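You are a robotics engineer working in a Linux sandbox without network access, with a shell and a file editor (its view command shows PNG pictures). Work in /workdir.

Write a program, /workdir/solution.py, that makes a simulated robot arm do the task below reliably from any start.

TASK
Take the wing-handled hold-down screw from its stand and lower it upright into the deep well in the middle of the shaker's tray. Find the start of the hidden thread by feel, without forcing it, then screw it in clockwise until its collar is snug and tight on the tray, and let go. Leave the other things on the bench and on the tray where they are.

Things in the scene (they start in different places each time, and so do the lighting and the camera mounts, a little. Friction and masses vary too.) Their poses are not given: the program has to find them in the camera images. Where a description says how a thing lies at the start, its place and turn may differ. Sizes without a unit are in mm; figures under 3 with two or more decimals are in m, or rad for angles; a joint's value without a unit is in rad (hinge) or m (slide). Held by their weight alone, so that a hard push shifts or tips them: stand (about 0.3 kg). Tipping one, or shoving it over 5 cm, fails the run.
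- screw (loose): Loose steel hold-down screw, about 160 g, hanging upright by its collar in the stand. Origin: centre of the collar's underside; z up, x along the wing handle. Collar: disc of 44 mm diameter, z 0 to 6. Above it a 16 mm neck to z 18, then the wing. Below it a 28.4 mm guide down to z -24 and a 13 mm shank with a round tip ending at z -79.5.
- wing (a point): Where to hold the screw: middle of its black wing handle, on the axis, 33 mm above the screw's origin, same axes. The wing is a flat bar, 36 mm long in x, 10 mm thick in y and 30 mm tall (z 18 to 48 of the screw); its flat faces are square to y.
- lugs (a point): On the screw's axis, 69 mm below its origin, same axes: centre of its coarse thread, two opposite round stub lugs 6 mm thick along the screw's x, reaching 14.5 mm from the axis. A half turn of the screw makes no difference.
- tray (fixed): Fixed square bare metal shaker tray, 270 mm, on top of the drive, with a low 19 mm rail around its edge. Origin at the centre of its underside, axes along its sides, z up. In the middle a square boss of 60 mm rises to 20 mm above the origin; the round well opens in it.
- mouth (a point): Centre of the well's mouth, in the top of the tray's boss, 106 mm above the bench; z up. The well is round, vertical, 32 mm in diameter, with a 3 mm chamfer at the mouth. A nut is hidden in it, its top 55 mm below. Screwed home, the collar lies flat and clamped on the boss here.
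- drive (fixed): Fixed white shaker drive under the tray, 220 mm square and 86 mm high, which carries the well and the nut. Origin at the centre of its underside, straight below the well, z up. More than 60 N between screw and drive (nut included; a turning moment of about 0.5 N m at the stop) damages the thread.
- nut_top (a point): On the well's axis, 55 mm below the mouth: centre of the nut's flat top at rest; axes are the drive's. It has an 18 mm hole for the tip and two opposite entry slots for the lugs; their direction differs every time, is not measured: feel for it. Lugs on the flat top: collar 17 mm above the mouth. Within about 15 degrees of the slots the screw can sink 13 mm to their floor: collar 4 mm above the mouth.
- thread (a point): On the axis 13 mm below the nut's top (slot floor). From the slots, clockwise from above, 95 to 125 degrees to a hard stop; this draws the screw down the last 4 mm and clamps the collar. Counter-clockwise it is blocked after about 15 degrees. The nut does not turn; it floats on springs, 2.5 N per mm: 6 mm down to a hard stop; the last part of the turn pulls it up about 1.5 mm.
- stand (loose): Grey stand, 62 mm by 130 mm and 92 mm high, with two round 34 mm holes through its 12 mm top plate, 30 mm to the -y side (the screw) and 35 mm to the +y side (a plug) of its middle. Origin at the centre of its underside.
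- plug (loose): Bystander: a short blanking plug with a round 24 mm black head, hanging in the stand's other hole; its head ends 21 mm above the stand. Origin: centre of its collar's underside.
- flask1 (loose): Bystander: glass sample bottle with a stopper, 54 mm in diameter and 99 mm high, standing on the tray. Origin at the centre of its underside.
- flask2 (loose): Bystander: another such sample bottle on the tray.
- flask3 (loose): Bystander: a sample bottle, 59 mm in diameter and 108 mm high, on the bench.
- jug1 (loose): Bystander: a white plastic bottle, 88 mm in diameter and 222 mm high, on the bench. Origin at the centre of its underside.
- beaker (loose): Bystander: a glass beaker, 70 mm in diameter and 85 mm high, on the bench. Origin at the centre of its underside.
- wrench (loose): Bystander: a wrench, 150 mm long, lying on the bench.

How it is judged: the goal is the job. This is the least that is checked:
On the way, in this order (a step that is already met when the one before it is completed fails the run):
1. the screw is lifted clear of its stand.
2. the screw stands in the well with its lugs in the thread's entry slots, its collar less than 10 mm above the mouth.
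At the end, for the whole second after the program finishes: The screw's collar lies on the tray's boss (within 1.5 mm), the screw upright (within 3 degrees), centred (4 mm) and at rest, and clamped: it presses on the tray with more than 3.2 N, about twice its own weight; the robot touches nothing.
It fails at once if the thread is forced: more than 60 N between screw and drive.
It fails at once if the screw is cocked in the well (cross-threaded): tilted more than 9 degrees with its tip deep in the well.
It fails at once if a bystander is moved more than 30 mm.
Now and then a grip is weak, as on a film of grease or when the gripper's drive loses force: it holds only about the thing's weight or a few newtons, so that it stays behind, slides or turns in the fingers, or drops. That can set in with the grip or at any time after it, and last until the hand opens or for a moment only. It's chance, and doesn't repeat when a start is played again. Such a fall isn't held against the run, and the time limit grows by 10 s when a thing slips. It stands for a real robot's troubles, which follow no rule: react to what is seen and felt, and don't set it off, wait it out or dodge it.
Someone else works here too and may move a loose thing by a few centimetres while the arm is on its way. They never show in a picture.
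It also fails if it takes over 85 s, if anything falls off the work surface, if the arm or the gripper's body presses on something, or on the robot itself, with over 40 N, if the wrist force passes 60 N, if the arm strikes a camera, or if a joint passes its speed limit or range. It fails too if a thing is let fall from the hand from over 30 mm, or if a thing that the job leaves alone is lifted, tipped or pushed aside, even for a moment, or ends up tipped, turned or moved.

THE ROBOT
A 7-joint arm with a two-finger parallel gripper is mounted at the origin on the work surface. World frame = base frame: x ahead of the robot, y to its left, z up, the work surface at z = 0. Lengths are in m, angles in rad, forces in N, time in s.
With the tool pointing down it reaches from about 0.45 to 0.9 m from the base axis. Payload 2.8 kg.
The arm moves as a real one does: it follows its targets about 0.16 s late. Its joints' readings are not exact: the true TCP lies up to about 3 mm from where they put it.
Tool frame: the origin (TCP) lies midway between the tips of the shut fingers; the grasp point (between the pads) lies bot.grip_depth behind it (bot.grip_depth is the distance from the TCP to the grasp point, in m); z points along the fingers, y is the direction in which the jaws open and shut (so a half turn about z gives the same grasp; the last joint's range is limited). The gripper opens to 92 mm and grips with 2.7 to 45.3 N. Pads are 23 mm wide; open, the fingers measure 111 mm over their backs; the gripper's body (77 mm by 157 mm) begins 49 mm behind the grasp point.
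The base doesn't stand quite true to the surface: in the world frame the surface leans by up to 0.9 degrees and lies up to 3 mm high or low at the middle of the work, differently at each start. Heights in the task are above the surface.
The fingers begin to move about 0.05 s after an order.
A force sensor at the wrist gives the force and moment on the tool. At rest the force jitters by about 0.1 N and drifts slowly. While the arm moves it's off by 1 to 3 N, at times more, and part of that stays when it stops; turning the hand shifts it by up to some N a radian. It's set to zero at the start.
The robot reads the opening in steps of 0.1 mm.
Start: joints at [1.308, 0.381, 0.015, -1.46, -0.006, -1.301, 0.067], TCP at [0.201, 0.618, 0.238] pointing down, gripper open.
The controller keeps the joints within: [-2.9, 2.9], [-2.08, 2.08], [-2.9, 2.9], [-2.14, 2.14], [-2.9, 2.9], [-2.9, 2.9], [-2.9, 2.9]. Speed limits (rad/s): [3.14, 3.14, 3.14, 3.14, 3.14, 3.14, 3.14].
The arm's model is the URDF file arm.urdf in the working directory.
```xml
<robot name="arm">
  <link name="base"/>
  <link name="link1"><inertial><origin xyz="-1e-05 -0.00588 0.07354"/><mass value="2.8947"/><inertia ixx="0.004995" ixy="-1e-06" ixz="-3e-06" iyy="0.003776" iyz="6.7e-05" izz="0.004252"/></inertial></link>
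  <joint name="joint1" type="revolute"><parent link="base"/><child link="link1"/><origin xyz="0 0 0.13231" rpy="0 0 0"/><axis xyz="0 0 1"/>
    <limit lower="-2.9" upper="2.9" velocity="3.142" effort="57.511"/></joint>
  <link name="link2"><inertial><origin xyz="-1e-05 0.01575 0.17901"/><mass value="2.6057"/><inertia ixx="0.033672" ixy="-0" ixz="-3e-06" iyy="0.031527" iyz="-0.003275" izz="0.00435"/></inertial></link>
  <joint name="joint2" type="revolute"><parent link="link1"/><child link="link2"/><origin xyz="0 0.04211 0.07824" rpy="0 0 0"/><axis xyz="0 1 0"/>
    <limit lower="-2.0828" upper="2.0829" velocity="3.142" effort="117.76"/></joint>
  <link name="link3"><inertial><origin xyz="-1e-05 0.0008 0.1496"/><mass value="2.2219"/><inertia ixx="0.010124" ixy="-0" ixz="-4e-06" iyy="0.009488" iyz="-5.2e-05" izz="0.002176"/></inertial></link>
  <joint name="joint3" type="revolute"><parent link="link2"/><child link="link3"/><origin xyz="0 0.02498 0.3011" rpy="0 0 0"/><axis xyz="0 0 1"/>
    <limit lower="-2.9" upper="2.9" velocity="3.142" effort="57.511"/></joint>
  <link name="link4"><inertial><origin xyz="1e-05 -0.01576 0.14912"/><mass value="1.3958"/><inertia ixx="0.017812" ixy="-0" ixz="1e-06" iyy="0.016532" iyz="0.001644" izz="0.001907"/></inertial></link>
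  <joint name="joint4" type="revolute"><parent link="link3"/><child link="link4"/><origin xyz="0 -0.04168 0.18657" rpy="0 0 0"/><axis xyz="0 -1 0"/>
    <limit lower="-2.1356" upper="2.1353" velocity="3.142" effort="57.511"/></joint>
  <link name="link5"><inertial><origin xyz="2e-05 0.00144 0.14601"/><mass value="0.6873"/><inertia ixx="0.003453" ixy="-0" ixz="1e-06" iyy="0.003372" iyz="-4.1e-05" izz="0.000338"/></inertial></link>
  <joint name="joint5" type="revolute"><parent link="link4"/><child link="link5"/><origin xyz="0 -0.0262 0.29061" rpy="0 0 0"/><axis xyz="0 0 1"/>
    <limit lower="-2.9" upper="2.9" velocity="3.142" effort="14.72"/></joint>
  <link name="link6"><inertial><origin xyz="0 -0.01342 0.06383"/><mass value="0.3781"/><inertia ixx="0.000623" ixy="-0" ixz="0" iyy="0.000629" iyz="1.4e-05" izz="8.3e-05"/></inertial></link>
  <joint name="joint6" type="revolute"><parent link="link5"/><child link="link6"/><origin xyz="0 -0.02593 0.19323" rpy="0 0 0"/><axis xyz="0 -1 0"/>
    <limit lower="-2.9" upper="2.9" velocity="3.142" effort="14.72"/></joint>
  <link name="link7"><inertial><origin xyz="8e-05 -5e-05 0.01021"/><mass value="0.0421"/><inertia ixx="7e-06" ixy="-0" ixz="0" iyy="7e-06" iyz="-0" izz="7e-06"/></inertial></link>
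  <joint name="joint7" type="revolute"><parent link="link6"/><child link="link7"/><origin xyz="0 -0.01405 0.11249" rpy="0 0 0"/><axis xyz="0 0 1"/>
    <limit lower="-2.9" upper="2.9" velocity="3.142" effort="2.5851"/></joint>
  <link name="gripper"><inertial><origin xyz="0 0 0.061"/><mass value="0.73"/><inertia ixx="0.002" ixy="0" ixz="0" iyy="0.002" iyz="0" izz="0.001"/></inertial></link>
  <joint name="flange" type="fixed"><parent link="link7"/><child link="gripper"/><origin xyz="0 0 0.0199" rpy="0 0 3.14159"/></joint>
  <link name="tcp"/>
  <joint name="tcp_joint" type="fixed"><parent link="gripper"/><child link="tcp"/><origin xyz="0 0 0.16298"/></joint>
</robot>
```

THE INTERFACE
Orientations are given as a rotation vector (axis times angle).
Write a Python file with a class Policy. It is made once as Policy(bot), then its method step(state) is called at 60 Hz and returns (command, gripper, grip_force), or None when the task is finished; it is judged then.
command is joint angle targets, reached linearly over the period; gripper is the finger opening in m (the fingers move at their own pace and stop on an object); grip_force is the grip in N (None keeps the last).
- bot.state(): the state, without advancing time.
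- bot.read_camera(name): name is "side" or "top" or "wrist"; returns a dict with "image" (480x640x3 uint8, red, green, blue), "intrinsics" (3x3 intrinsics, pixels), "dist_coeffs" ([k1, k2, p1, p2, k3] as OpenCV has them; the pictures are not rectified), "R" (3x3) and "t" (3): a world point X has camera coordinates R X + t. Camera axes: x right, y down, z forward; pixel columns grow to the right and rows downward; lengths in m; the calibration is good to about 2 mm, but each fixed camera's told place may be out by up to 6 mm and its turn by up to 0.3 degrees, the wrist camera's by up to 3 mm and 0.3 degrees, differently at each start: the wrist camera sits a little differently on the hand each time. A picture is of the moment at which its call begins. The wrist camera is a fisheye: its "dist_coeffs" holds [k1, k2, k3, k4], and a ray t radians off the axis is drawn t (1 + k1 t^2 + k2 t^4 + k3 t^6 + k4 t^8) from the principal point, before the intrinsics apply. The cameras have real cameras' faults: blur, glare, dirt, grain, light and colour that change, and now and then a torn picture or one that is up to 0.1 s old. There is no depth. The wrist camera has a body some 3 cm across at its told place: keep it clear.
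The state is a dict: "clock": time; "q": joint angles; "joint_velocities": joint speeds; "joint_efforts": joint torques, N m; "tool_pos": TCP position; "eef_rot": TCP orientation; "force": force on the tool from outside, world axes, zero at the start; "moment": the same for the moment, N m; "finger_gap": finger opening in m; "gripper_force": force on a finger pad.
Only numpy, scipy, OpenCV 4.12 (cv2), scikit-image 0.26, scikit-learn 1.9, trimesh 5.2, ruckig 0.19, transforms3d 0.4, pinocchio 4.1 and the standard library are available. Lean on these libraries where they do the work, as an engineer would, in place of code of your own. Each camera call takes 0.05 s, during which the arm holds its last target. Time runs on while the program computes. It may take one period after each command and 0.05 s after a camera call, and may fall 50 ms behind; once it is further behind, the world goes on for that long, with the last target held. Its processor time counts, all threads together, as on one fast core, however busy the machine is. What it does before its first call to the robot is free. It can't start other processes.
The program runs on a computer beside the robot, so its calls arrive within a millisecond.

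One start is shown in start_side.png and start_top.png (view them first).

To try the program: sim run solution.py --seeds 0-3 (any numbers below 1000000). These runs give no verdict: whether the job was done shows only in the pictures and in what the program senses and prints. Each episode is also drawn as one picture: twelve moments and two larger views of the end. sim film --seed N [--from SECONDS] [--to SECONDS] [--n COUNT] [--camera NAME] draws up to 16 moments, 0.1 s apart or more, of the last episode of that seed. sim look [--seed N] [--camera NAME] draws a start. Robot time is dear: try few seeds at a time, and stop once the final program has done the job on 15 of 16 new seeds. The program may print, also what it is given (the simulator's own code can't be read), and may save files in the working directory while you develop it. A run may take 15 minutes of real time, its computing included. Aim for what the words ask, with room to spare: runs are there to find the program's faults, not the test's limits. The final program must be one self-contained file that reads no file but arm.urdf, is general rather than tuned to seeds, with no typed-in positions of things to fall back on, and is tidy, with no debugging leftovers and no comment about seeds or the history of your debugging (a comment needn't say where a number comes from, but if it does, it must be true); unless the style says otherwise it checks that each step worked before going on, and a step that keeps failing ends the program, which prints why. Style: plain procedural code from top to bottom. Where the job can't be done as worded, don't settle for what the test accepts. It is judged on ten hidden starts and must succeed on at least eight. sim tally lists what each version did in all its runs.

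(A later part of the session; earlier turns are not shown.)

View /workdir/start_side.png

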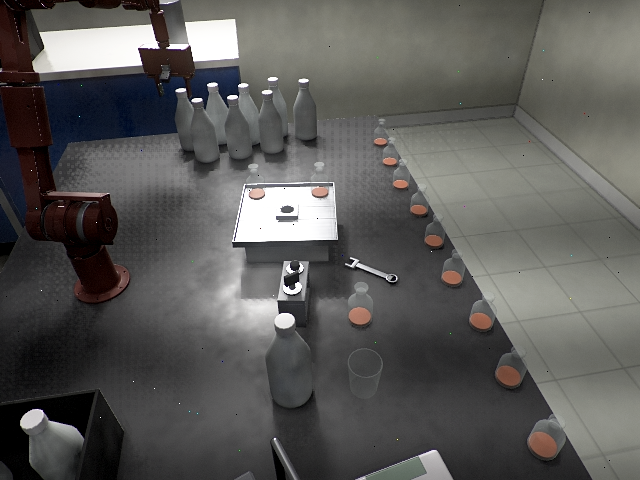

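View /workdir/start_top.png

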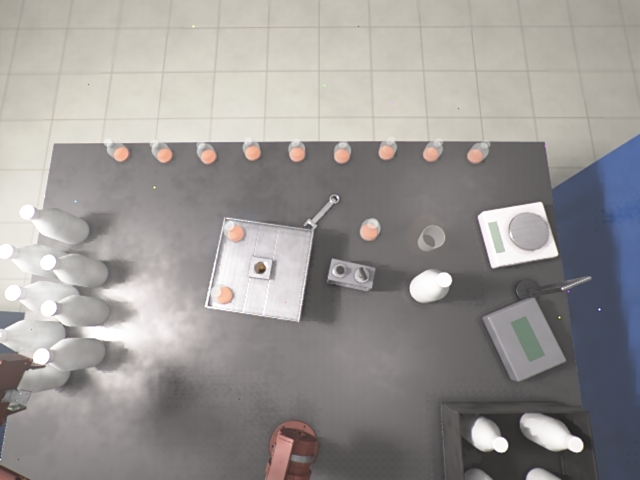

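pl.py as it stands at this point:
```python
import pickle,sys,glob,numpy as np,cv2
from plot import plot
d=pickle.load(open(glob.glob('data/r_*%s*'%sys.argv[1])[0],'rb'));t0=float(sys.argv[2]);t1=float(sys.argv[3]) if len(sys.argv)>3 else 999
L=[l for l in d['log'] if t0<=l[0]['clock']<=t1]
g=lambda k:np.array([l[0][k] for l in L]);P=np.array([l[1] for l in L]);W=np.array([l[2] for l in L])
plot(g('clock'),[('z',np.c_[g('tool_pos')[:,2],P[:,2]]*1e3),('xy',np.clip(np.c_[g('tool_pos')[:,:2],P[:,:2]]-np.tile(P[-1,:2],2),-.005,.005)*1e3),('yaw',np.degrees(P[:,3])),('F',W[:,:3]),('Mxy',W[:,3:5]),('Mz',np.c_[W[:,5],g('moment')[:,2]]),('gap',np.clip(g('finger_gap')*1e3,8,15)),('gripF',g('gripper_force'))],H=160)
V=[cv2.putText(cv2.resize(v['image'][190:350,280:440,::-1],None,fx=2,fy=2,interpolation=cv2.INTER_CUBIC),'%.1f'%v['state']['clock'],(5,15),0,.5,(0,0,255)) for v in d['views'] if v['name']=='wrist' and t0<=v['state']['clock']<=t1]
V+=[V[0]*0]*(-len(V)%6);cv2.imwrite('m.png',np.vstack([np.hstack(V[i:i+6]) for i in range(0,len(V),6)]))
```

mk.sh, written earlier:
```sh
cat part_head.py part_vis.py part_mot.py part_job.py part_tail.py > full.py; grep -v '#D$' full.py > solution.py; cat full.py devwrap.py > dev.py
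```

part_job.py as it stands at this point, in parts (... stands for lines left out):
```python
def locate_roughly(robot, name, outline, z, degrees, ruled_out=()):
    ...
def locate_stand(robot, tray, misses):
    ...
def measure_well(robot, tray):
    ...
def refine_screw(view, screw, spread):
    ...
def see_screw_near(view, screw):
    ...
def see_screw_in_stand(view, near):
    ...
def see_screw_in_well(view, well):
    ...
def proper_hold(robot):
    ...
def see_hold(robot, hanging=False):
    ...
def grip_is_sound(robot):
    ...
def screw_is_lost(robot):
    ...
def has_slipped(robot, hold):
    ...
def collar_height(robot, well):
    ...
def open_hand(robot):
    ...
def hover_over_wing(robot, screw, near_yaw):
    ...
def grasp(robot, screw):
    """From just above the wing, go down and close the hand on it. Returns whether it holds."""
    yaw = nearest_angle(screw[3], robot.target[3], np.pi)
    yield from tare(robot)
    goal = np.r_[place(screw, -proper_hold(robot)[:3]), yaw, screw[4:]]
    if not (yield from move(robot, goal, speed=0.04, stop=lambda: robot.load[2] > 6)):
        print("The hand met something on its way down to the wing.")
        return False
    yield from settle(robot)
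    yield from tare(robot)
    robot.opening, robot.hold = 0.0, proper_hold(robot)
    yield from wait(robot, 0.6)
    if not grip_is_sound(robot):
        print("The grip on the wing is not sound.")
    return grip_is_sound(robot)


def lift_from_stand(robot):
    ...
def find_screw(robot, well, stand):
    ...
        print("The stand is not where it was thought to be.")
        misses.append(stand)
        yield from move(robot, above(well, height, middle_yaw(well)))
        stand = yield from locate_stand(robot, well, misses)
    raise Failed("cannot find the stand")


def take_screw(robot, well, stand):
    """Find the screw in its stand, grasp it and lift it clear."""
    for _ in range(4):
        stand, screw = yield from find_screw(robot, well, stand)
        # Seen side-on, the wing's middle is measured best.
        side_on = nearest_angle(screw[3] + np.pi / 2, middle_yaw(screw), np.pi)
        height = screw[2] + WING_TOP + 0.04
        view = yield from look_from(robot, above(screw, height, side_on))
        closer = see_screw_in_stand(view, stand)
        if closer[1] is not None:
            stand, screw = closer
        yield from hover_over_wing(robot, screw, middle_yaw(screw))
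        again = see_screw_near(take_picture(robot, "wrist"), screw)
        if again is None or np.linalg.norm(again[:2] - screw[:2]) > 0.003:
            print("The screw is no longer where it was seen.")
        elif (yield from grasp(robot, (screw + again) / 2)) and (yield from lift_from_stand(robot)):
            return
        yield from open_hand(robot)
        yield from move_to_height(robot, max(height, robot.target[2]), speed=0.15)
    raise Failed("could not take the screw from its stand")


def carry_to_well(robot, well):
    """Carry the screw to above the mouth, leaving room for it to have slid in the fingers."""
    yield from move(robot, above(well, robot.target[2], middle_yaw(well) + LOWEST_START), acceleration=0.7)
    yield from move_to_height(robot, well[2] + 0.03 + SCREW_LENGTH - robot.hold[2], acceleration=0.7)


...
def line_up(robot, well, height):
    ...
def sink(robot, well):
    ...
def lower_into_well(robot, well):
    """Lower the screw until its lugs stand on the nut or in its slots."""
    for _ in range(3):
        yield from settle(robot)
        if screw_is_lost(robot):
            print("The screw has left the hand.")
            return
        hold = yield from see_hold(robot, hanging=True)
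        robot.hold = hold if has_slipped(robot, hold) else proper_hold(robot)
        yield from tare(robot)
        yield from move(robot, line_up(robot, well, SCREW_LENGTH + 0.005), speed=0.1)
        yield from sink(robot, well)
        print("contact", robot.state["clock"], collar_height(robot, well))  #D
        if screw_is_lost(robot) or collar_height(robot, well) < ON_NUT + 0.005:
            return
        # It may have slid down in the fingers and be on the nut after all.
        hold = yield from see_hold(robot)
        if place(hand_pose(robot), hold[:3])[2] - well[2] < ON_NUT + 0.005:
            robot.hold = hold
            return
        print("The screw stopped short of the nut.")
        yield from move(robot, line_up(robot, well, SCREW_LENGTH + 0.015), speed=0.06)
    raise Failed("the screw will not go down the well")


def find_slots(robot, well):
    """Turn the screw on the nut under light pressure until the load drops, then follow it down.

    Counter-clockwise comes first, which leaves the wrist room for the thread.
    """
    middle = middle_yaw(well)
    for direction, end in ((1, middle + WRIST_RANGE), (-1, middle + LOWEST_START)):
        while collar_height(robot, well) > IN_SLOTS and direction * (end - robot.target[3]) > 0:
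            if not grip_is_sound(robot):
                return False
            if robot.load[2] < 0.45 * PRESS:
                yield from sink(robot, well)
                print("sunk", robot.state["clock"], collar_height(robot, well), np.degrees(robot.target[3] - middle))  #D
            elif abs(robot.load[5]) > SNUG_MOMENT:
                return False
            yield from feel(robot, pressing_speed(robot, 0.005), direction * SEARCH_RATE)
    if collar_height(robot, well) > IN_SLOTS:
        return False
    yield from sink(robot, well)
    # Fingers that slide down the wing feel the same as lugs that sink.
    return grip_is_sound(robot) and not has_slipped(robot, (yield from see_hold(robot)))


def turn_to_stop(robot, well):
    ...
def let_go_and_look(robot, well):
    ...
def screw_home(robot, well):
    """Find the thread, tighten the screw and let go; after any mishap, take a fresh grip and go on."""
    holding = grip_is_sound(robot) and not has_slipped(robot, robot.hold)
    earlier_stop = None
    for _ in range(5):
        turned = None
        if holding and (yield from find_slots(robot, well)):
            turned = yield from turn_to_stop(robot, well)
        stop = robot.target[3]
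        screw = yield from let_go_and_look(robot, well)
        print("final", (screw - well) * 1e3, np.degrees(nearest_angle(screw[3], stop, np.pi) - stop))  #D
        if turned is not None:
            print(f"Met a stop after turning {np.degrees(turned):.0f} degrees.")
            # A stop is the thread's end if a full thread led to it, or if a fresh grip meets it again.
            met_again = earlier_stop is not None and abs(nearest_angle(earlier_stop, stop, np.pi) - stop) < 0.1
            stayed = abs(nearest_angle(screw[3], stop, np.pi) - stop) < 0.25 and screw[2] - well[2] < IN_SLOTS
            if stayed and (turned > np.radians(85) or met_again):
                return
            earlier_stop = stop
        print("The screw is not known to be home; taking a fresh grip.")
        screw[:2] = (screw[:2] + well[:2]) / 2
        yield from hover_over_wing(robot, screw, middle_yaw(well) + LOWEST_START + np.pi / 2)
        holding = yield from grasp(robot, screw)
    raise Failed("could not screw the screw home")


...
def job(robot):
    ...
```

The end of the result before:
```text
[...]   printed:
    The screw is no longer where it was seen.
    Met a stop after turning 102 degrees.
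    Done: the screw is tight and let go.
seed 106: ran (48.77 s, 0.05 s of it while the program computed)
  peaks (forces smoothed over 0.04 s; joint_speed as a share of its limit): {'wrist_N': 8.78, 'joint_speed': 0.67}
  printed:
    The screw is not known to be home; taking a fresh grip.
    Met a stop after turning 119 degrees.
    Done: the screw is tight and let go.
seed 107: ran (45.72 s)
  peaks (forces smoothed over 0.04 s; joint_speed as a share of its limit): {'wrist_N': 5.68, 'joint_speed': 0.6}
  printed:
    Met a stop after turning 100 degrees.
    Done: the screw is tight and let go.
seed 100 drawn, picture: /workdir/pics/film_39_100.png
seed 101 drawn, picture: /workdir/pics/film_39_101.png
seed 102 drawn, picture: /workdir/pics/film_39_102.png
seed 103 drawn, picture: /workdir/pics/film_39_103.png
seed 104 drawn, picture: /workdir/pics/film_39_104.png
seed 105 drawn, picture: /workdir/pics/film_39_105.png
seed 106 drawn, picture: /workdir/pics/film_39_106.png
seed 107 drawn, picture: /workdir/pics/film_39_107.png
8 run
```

```bash
cd /workdir; cat > ends.py <<'E'
import cv2,sys,numpy as np
o=[]
for f in sys.argv[1:]:
    im=cv2.imread(f);o.append(np.vstack([cv2.resize(im[835:975,270:410],(400,400),interpolation=cv2.INTER_CUBIC),cv2.resize(im[800:1050,750:1100],(400,286))]))
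cv2.imwrite('m.png',np.vstack([np.hstack(o[i:i+4]) for i in range(0,len(o),4)]))
E
python ends.py pics/film_39_10?.png; sim film --seed 105 --from 10 --to 25 --n 16 --camera wrist; sim film --seed 106 --from 27 --to 42 --n 16 --camera wrist
```

View /workdir/m.png

```text
picture: /workdir/pics/part_0_105.png
picture: /workdir/pics/part_1_106.png
```

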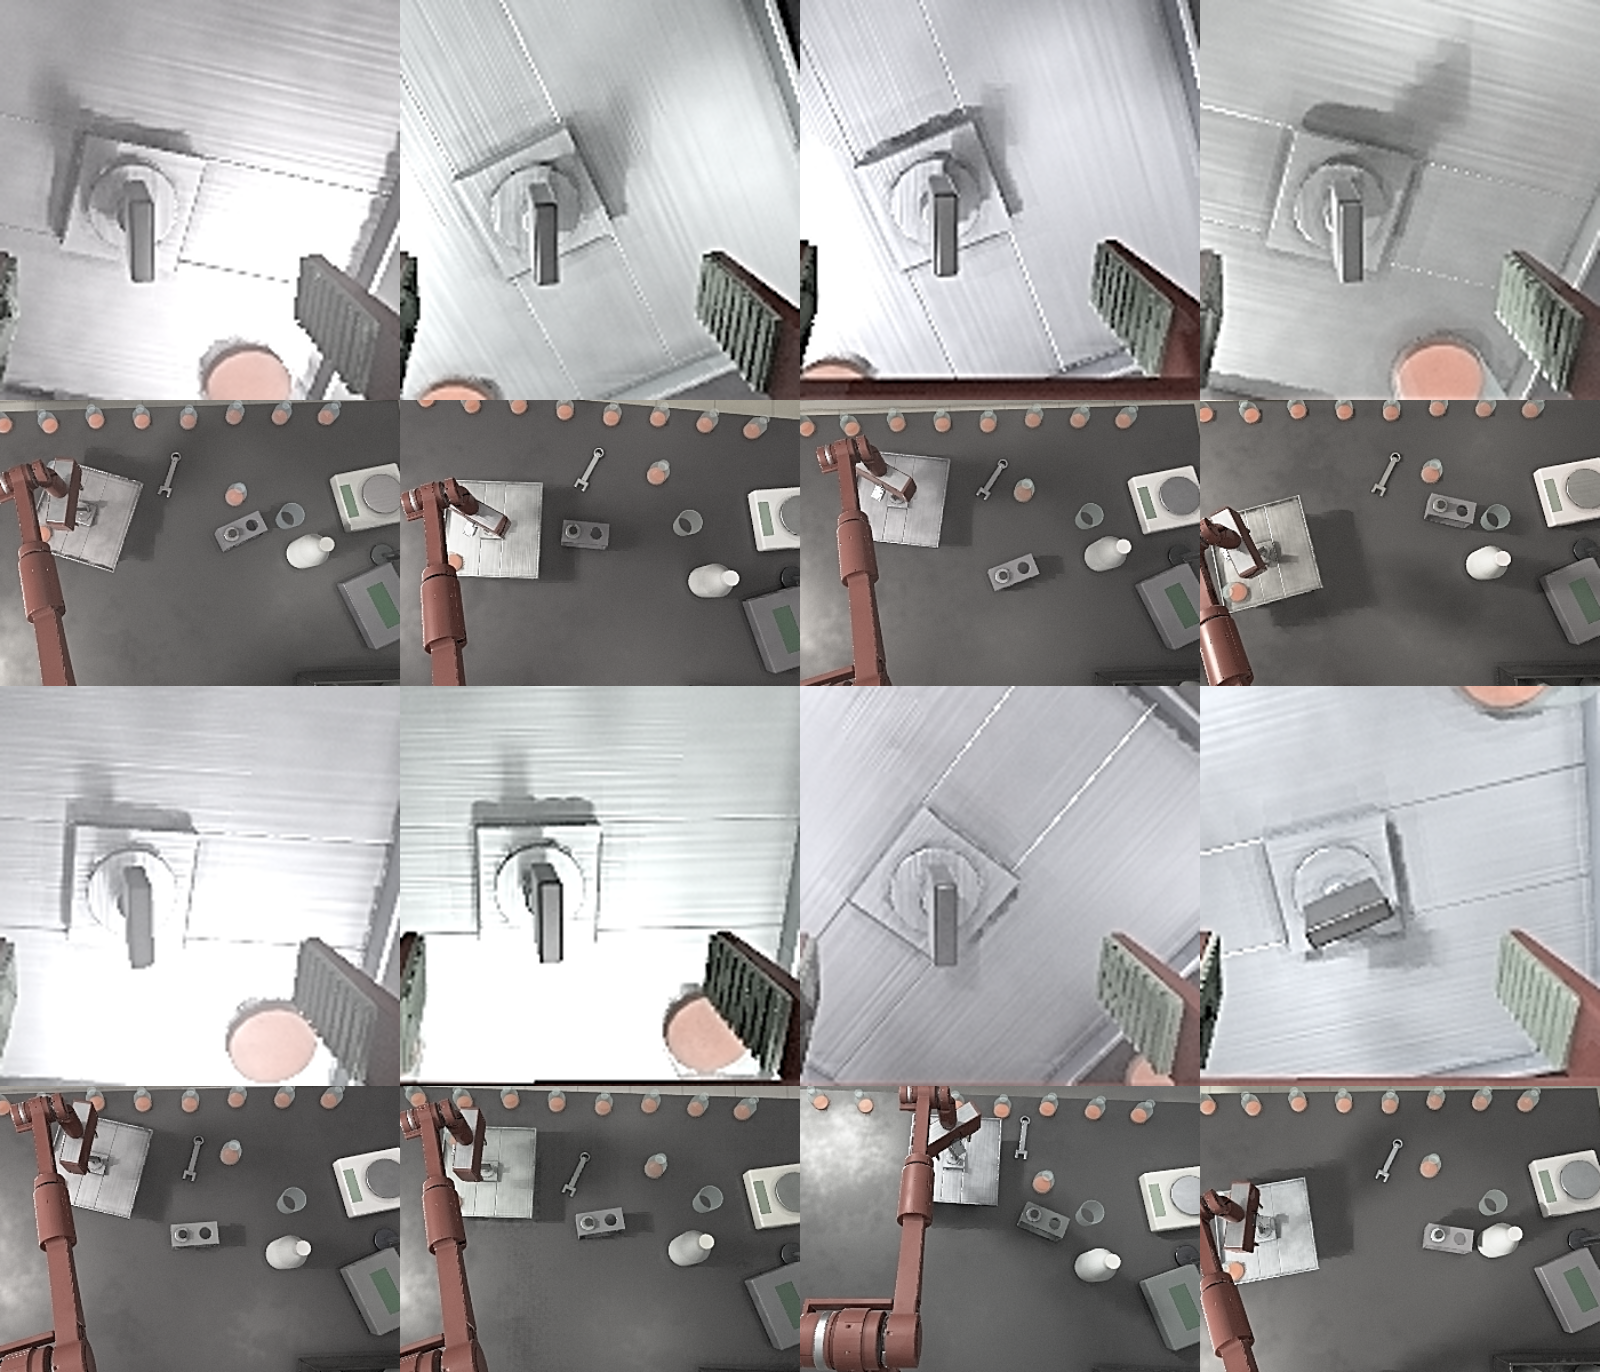

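View /workdir/pics/part_0_105.png

View /workdir/pics/part_1_106.png

```bash
cd /workdir; sim film --seed 107 --from 11 --to 22 --n 12 --camera side
```

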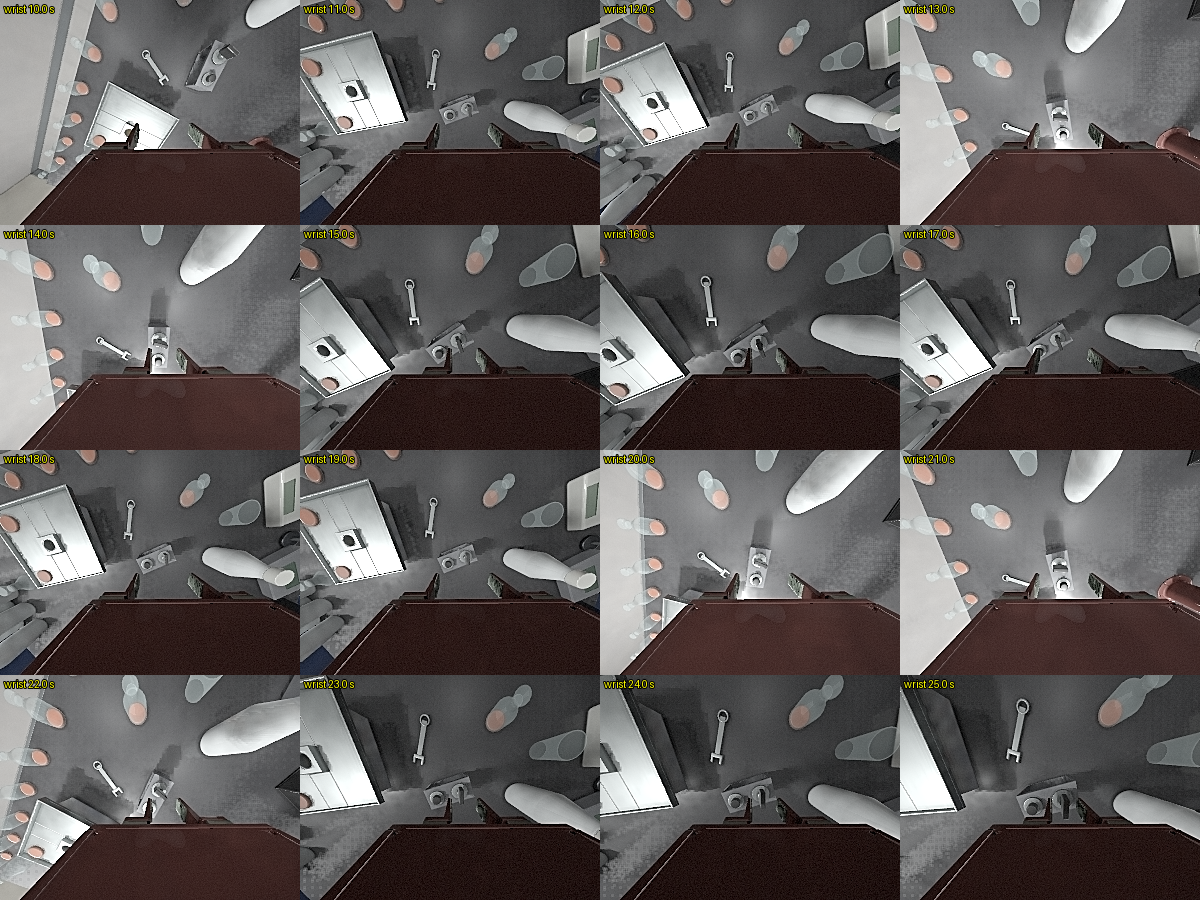

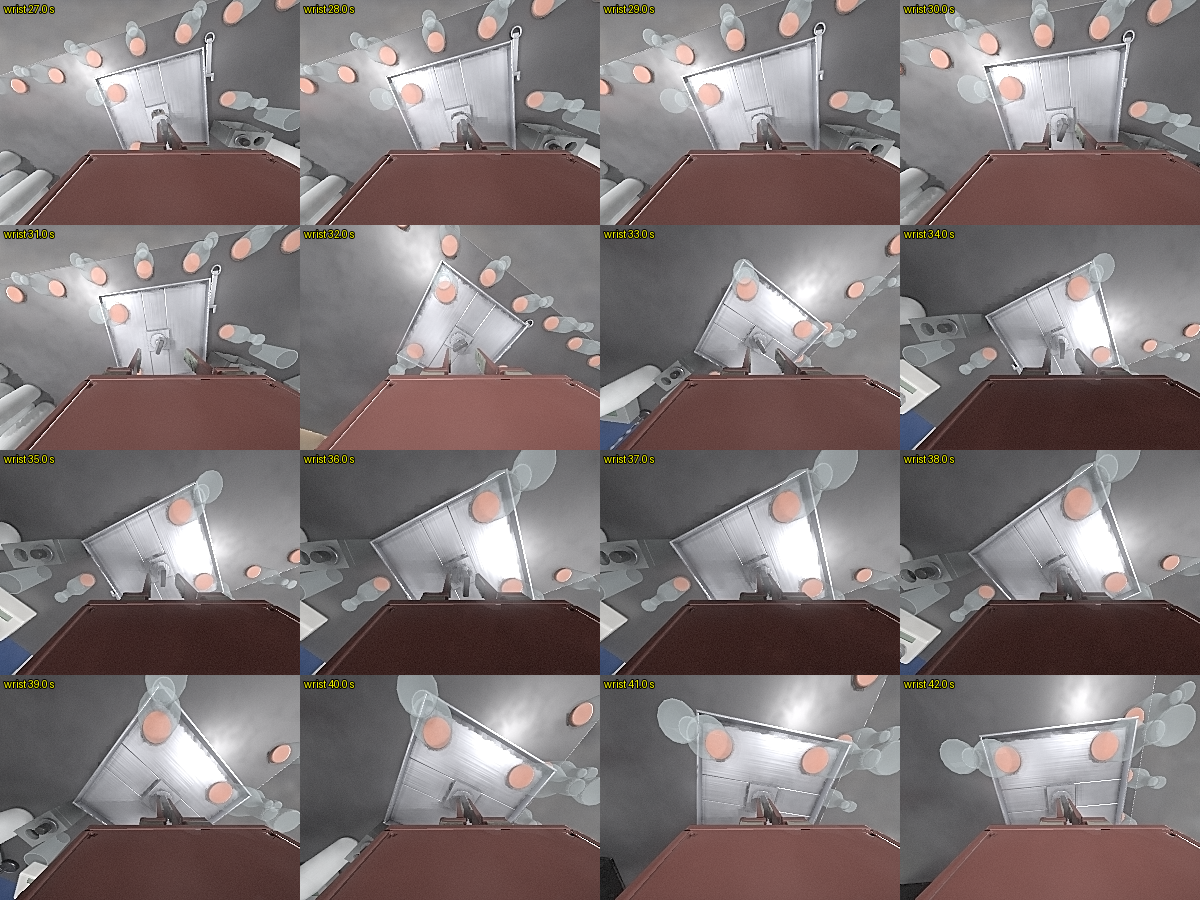

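```text
picture: /workdir/pics/part_2_107.png
```

```bash
cd /workdir; python - <<'E'
s=open('part_job.py').read()
a=s.index("def take_screw");b=s.index("def carry_to_well")
s=s[:a]+'''def approach_screw(robot, stand, screw):
    """Hover over the wing until a last look agrees with the one before. Returns the screw's pose, or None."""
    turning_height = screw[2] + WING_TOP + 0.04
    # Seen side-on, the wing's middle is measured best.
    side_on = nearest_angle(screw[3] + np.pi / 2, middle_yaw(screw), np.pi)
    _, closer = see_screw_in_stand((yield from look_from(robot, above(screw, turning_height, side_on))), stand)
    screw = screw if closer is None else closer
    for _ in range(3):
        yield from hover_over_wing(robot, screw, middle_yaw(screw))
        stand, again = see_screw_in_stand(take_picture(robot, "wrist"), stand)
        if again is None:
            return None
        again[3] = nearest_angle(again[3], screw[3], np.pi)
        if np.linalg.norm(again[:2] - screw[:2]) < 0.003 and abs(again[3] - screw[3]) < np.radians(15):
            return (screw + again) / 2
        print("The screw is not as it was last seen; aiming again.")
        screw = again
        yield from move_to_height(robot, turning_height)
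    return None


def take_screw(robot, well, stand):
    """Find the screw in its stand, grasp it and lift it clear."""
    for _ in range(4):
        stand, screw = yield from find_screw(robot, well, stand)
        screw = yield from approach_screw(robot, stand, screw)
        if screw is None:
            print("The screw could not be made out from close up.")
        elif (yield from grasp(robot, screw)) and (yield from lift_from_stand(robot)):
            return
        yield from open_hand(robot)
        yield from move_to_height(robot, robot.target[2] + WING_TOP, speed=0.15)
    raise Failed("could not take the screw from its stand")


'''+s[b:]
s=s.replace('''        robot.hold = hold if has_slipped(robot, hold) else proper_hold(robot)
''','''        robot.hold = proper_hold(robot)
        if has_slipped(robot, hold):
            print("The screw has shifted in the fingers; allowing for it.")
            robot.hold = hold
''')
s=s.replace('''        print("The screw is not known to be home; taking a fresh grip.")
''','''        print("The screw is not known to be home; taking a fresh grip.")
''').replace('''        stop = robot.target[3]
''','''        if not grip_is_sound(robot):
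            print("The grip has given way.")
        stop = robot.target[3]
''')
open('part_job.py','w').write(s)
E
sh mk.sh; sim run dev.py --seeds 105-106
```

View /workdir/pics/part_2_107.png

```text
seed 105: ran (43.52 s)
  peaks (forces smoothed over 0.04 s; joint_speed as a share of its limit): {'wrist_N': 6.18, 'joint_speed': 0.73}
  printed:
    rough tray 0.5581659 [0.65 0.19 0.11 0.   0.   0.  ]
    rough stand 0.3541189 [ 0.52 -0.14  0.09  3.35  0.    0.  ]
    well [644.99 185.86 108.81  11.68   2.08   3.96] [ 4.24 -2.26 -1.13  0.96 -1.29 -1.26] [0.75 0.7  0.7 ]
      stand [ 510.96 -141.87   96.5   192.75    2.08    3.96] [0.96]
      flip [1.44, 0.96]
      screw [ 516.46 -171.21   96.41  -42.68    2.08    3.96] [0.92]
      stand [ 511.31 -142.5    97.47  191.25    2.08    3.96] [0.61]
      flip [1.09, 0.62]
      screw [ 516.23 -174.68   97.39 2732.12    2.08    3.96] [0.61]
      stand [ 511.02 -141.89   96.66  193.7     2.08    3.96] [0.85]
      flip [1.49, 0.79]
      screw [ 516.65 -171.23   96.57  -58.28    2.08    3.96] [0.92]
    The screw is not as it was last seen; aiming again.
      stand [ 510.97 -141.84   96.58  194.62    2.08    3.96] [0.91]
      flip [1.45, 0.72]
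      screw [ 516.55 -171.13   96.49  -22.35    2.08    3.96] [0.81]
      hold [-0.1   0.92 -0.06  0.    0.    0.  ] [0.79]
      hold [  0.03   0.7    0.14   0.     0.   -12.52] [0.62]
    contact 31.2167 0.01335142481140747
    sunk 32.7 0.0018300191265585575 -7.686759687645179
      hold [-0.19  0.79 -0.06  0.    0.    0.  ] [0.63]
    stop True 39.5833 0.0007875557375686681 102.29620687164716
      screw [ 645.32  185.34  108.38 1627.9     2.08    3.96] [0.79]
    final [   0.33   -0.53   -0.43 1616.22    0.      0.  ] 3.4411913935066134
    Met a stop after turning 102 degrees.
    Done: the screw is tight and let go.
    data/r_219189778.pkl
seed 106: ran (70.63 s, 0.19 s of it while the program computed)
  peaks (forces smoothed over 0.04 s; joint_speed as a share of its limit): {'wrist_N': 9.63, 'joint_speed': 0.67}
  printed:
    rough tray 0.71764004 [ 0.7  -0.02  0.11  0.    0.    0.  ]
    rough stand 0.5183202 [ 0.53 -0.28  0.09  5.97  0.    0.  ]
    well [696.12  -9.07 108.52 -25.38   9.84  -5.34] [ 1.13 -1.66 -0.9   1.19 -0.59 -0.47] [0.73 0.62 0.67]
      stand [ 525.59 -279.74   92.36 2774.36    9.84   -5.34] [0.97]
      flip [0.94, 1.56]
      screw [ 514.66 -308.05   92.03 2026.74    9.84   -5.34] [0.98]
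      stand [ 526.1  -279.8    92.66 2777.26    9.84   -5.34] [0.99]
      flip [0.85, 1.55]
      screw [ 514.77 -307.54   92.32 2022.31    9.84   -5.34] [0.88]
      stand [ 525.25 -280.17   92.19 2778.81    9.84   -5.34] [0.89]
      flip [0.93, 1.17]
      screw [ 514.41 -308.02   91.86 2059.89    9.84   -5.34] [0.83]
    The grip on the wing is not sound.
      stand [ 525.48 -279.75   92.29 2773.57    9.84   -5.34] [0.99]
      flip [0.86, 1.47]
      screw [ 514.74 -308.11   91.96 2032.37    9.84   -5.34] [0.99]
      stand [ 526.1  -279.76   92.75 2775.97    9.84   -5.34] [0.97]
      flip [0.89, 1.57]
      screw [ 514.88 -307.43   92.42 2043.28    9.84   -5.34] [0.88]
      stand [ 525.29 -280.22   92.17 2778.37    9.84   -5.34] [0.82]
      flip [0.96, 1.21]
      screw [ 514.48 -308.01   91.84 2073.98    9.84   -5.34] [0.82]
      hold [  0.42   0.57 -15.     0.     0.     0.  ] [0.71]
    The screw slipped as it was lifted.
      stand [ 525.49 -279.71   92.34 2773.28    9.84   -5.34] [0.99]
      flip [0.9, 1.49]
      screw [ 515.28 -307.68   92.01 2052.25    9.84   -5.34] [0.98]
      stand [ 525.94 -279.77   92.39 2777.79    9.84   -5.34] [1.]
      flip [0.85, 1.56]
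      screw [ 515.33 -307.3    92.06 2050.21    9.84   -5.34] [0.94]
      stand [ 525.26 -280.16   92.13 2777.75    9.84   -5.34] [0.81]
      flip [0.92, 1.13]
      screw [ 514.98 -307.65   91.8  2080.34    9.84   -5.34] [0.8]
      hold [0.46 0.11 0.84 0.   0.   0.  ] [0.72]
      hold [  0.17   0.27  -0.1    0.     0.   -12.26] [0.81]
    contact 51.2167 0.014077067341581526
      screw [ 695.22   -7.52  108.2  2682.25    9.84   -5.34] [0.85]
    final [  -0.9     1.55   -0.32 2707.63    0.      0.  ] -17.804425666790085
    The screw is not known to be home; taking a fresh grip.
      hold [-0.1   0.74  3.34  0.    0.    0.  ] [0.66]
    stop True 66.7 -0.0027859848686111743 117.89047096242045
      screw [696.91  -8.75 108.33 704.3    9.84  -5.34] [0.81]
    final [  0.79   0.32  -0.18 729.68   0.     0.  ] 4.556298683057338
    Met a stop after turning 118 degrees.
    Done: the screw is tight and let go.
    data/r_219323808.pkl
seed 105 drawn, picture: /workdir/pics/film_41_105.png
seed 106 drawn, picture: /workdir/pics/film_41_106.png
2 run
```

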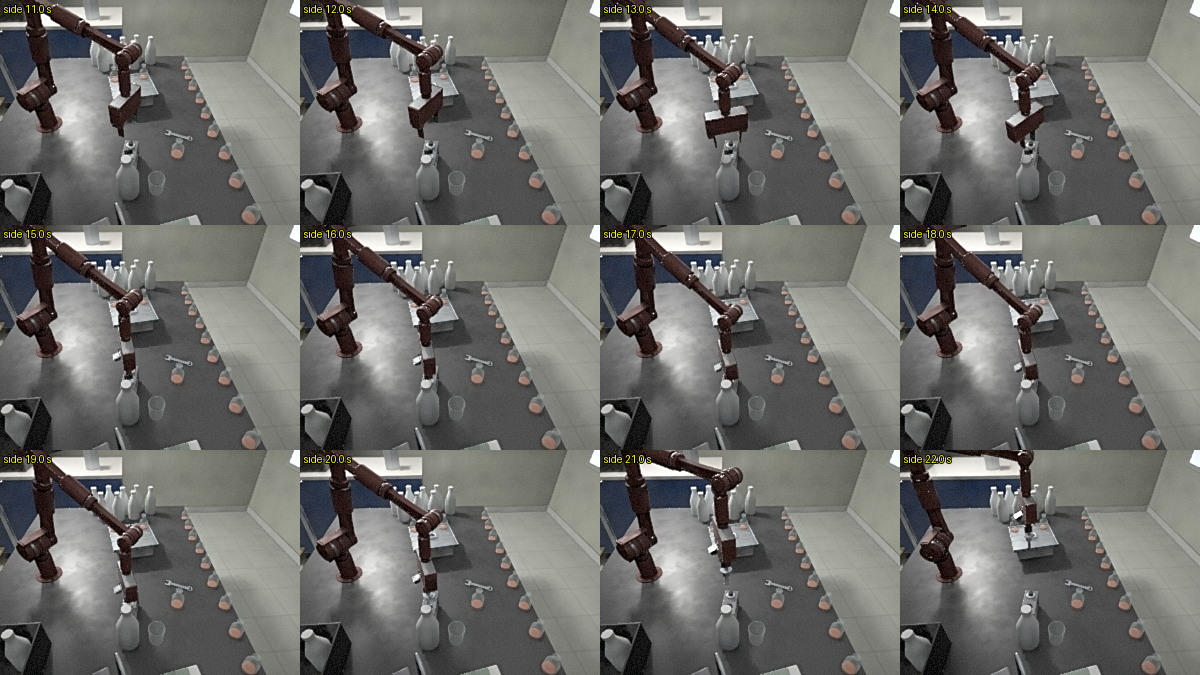

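```bash
cd /workdir; python pl.py 323808 48 54; cp m2.png m3.png; python pl.py 323808 15 34
```

View /workdir/m3.png

View /workdir/m2.png

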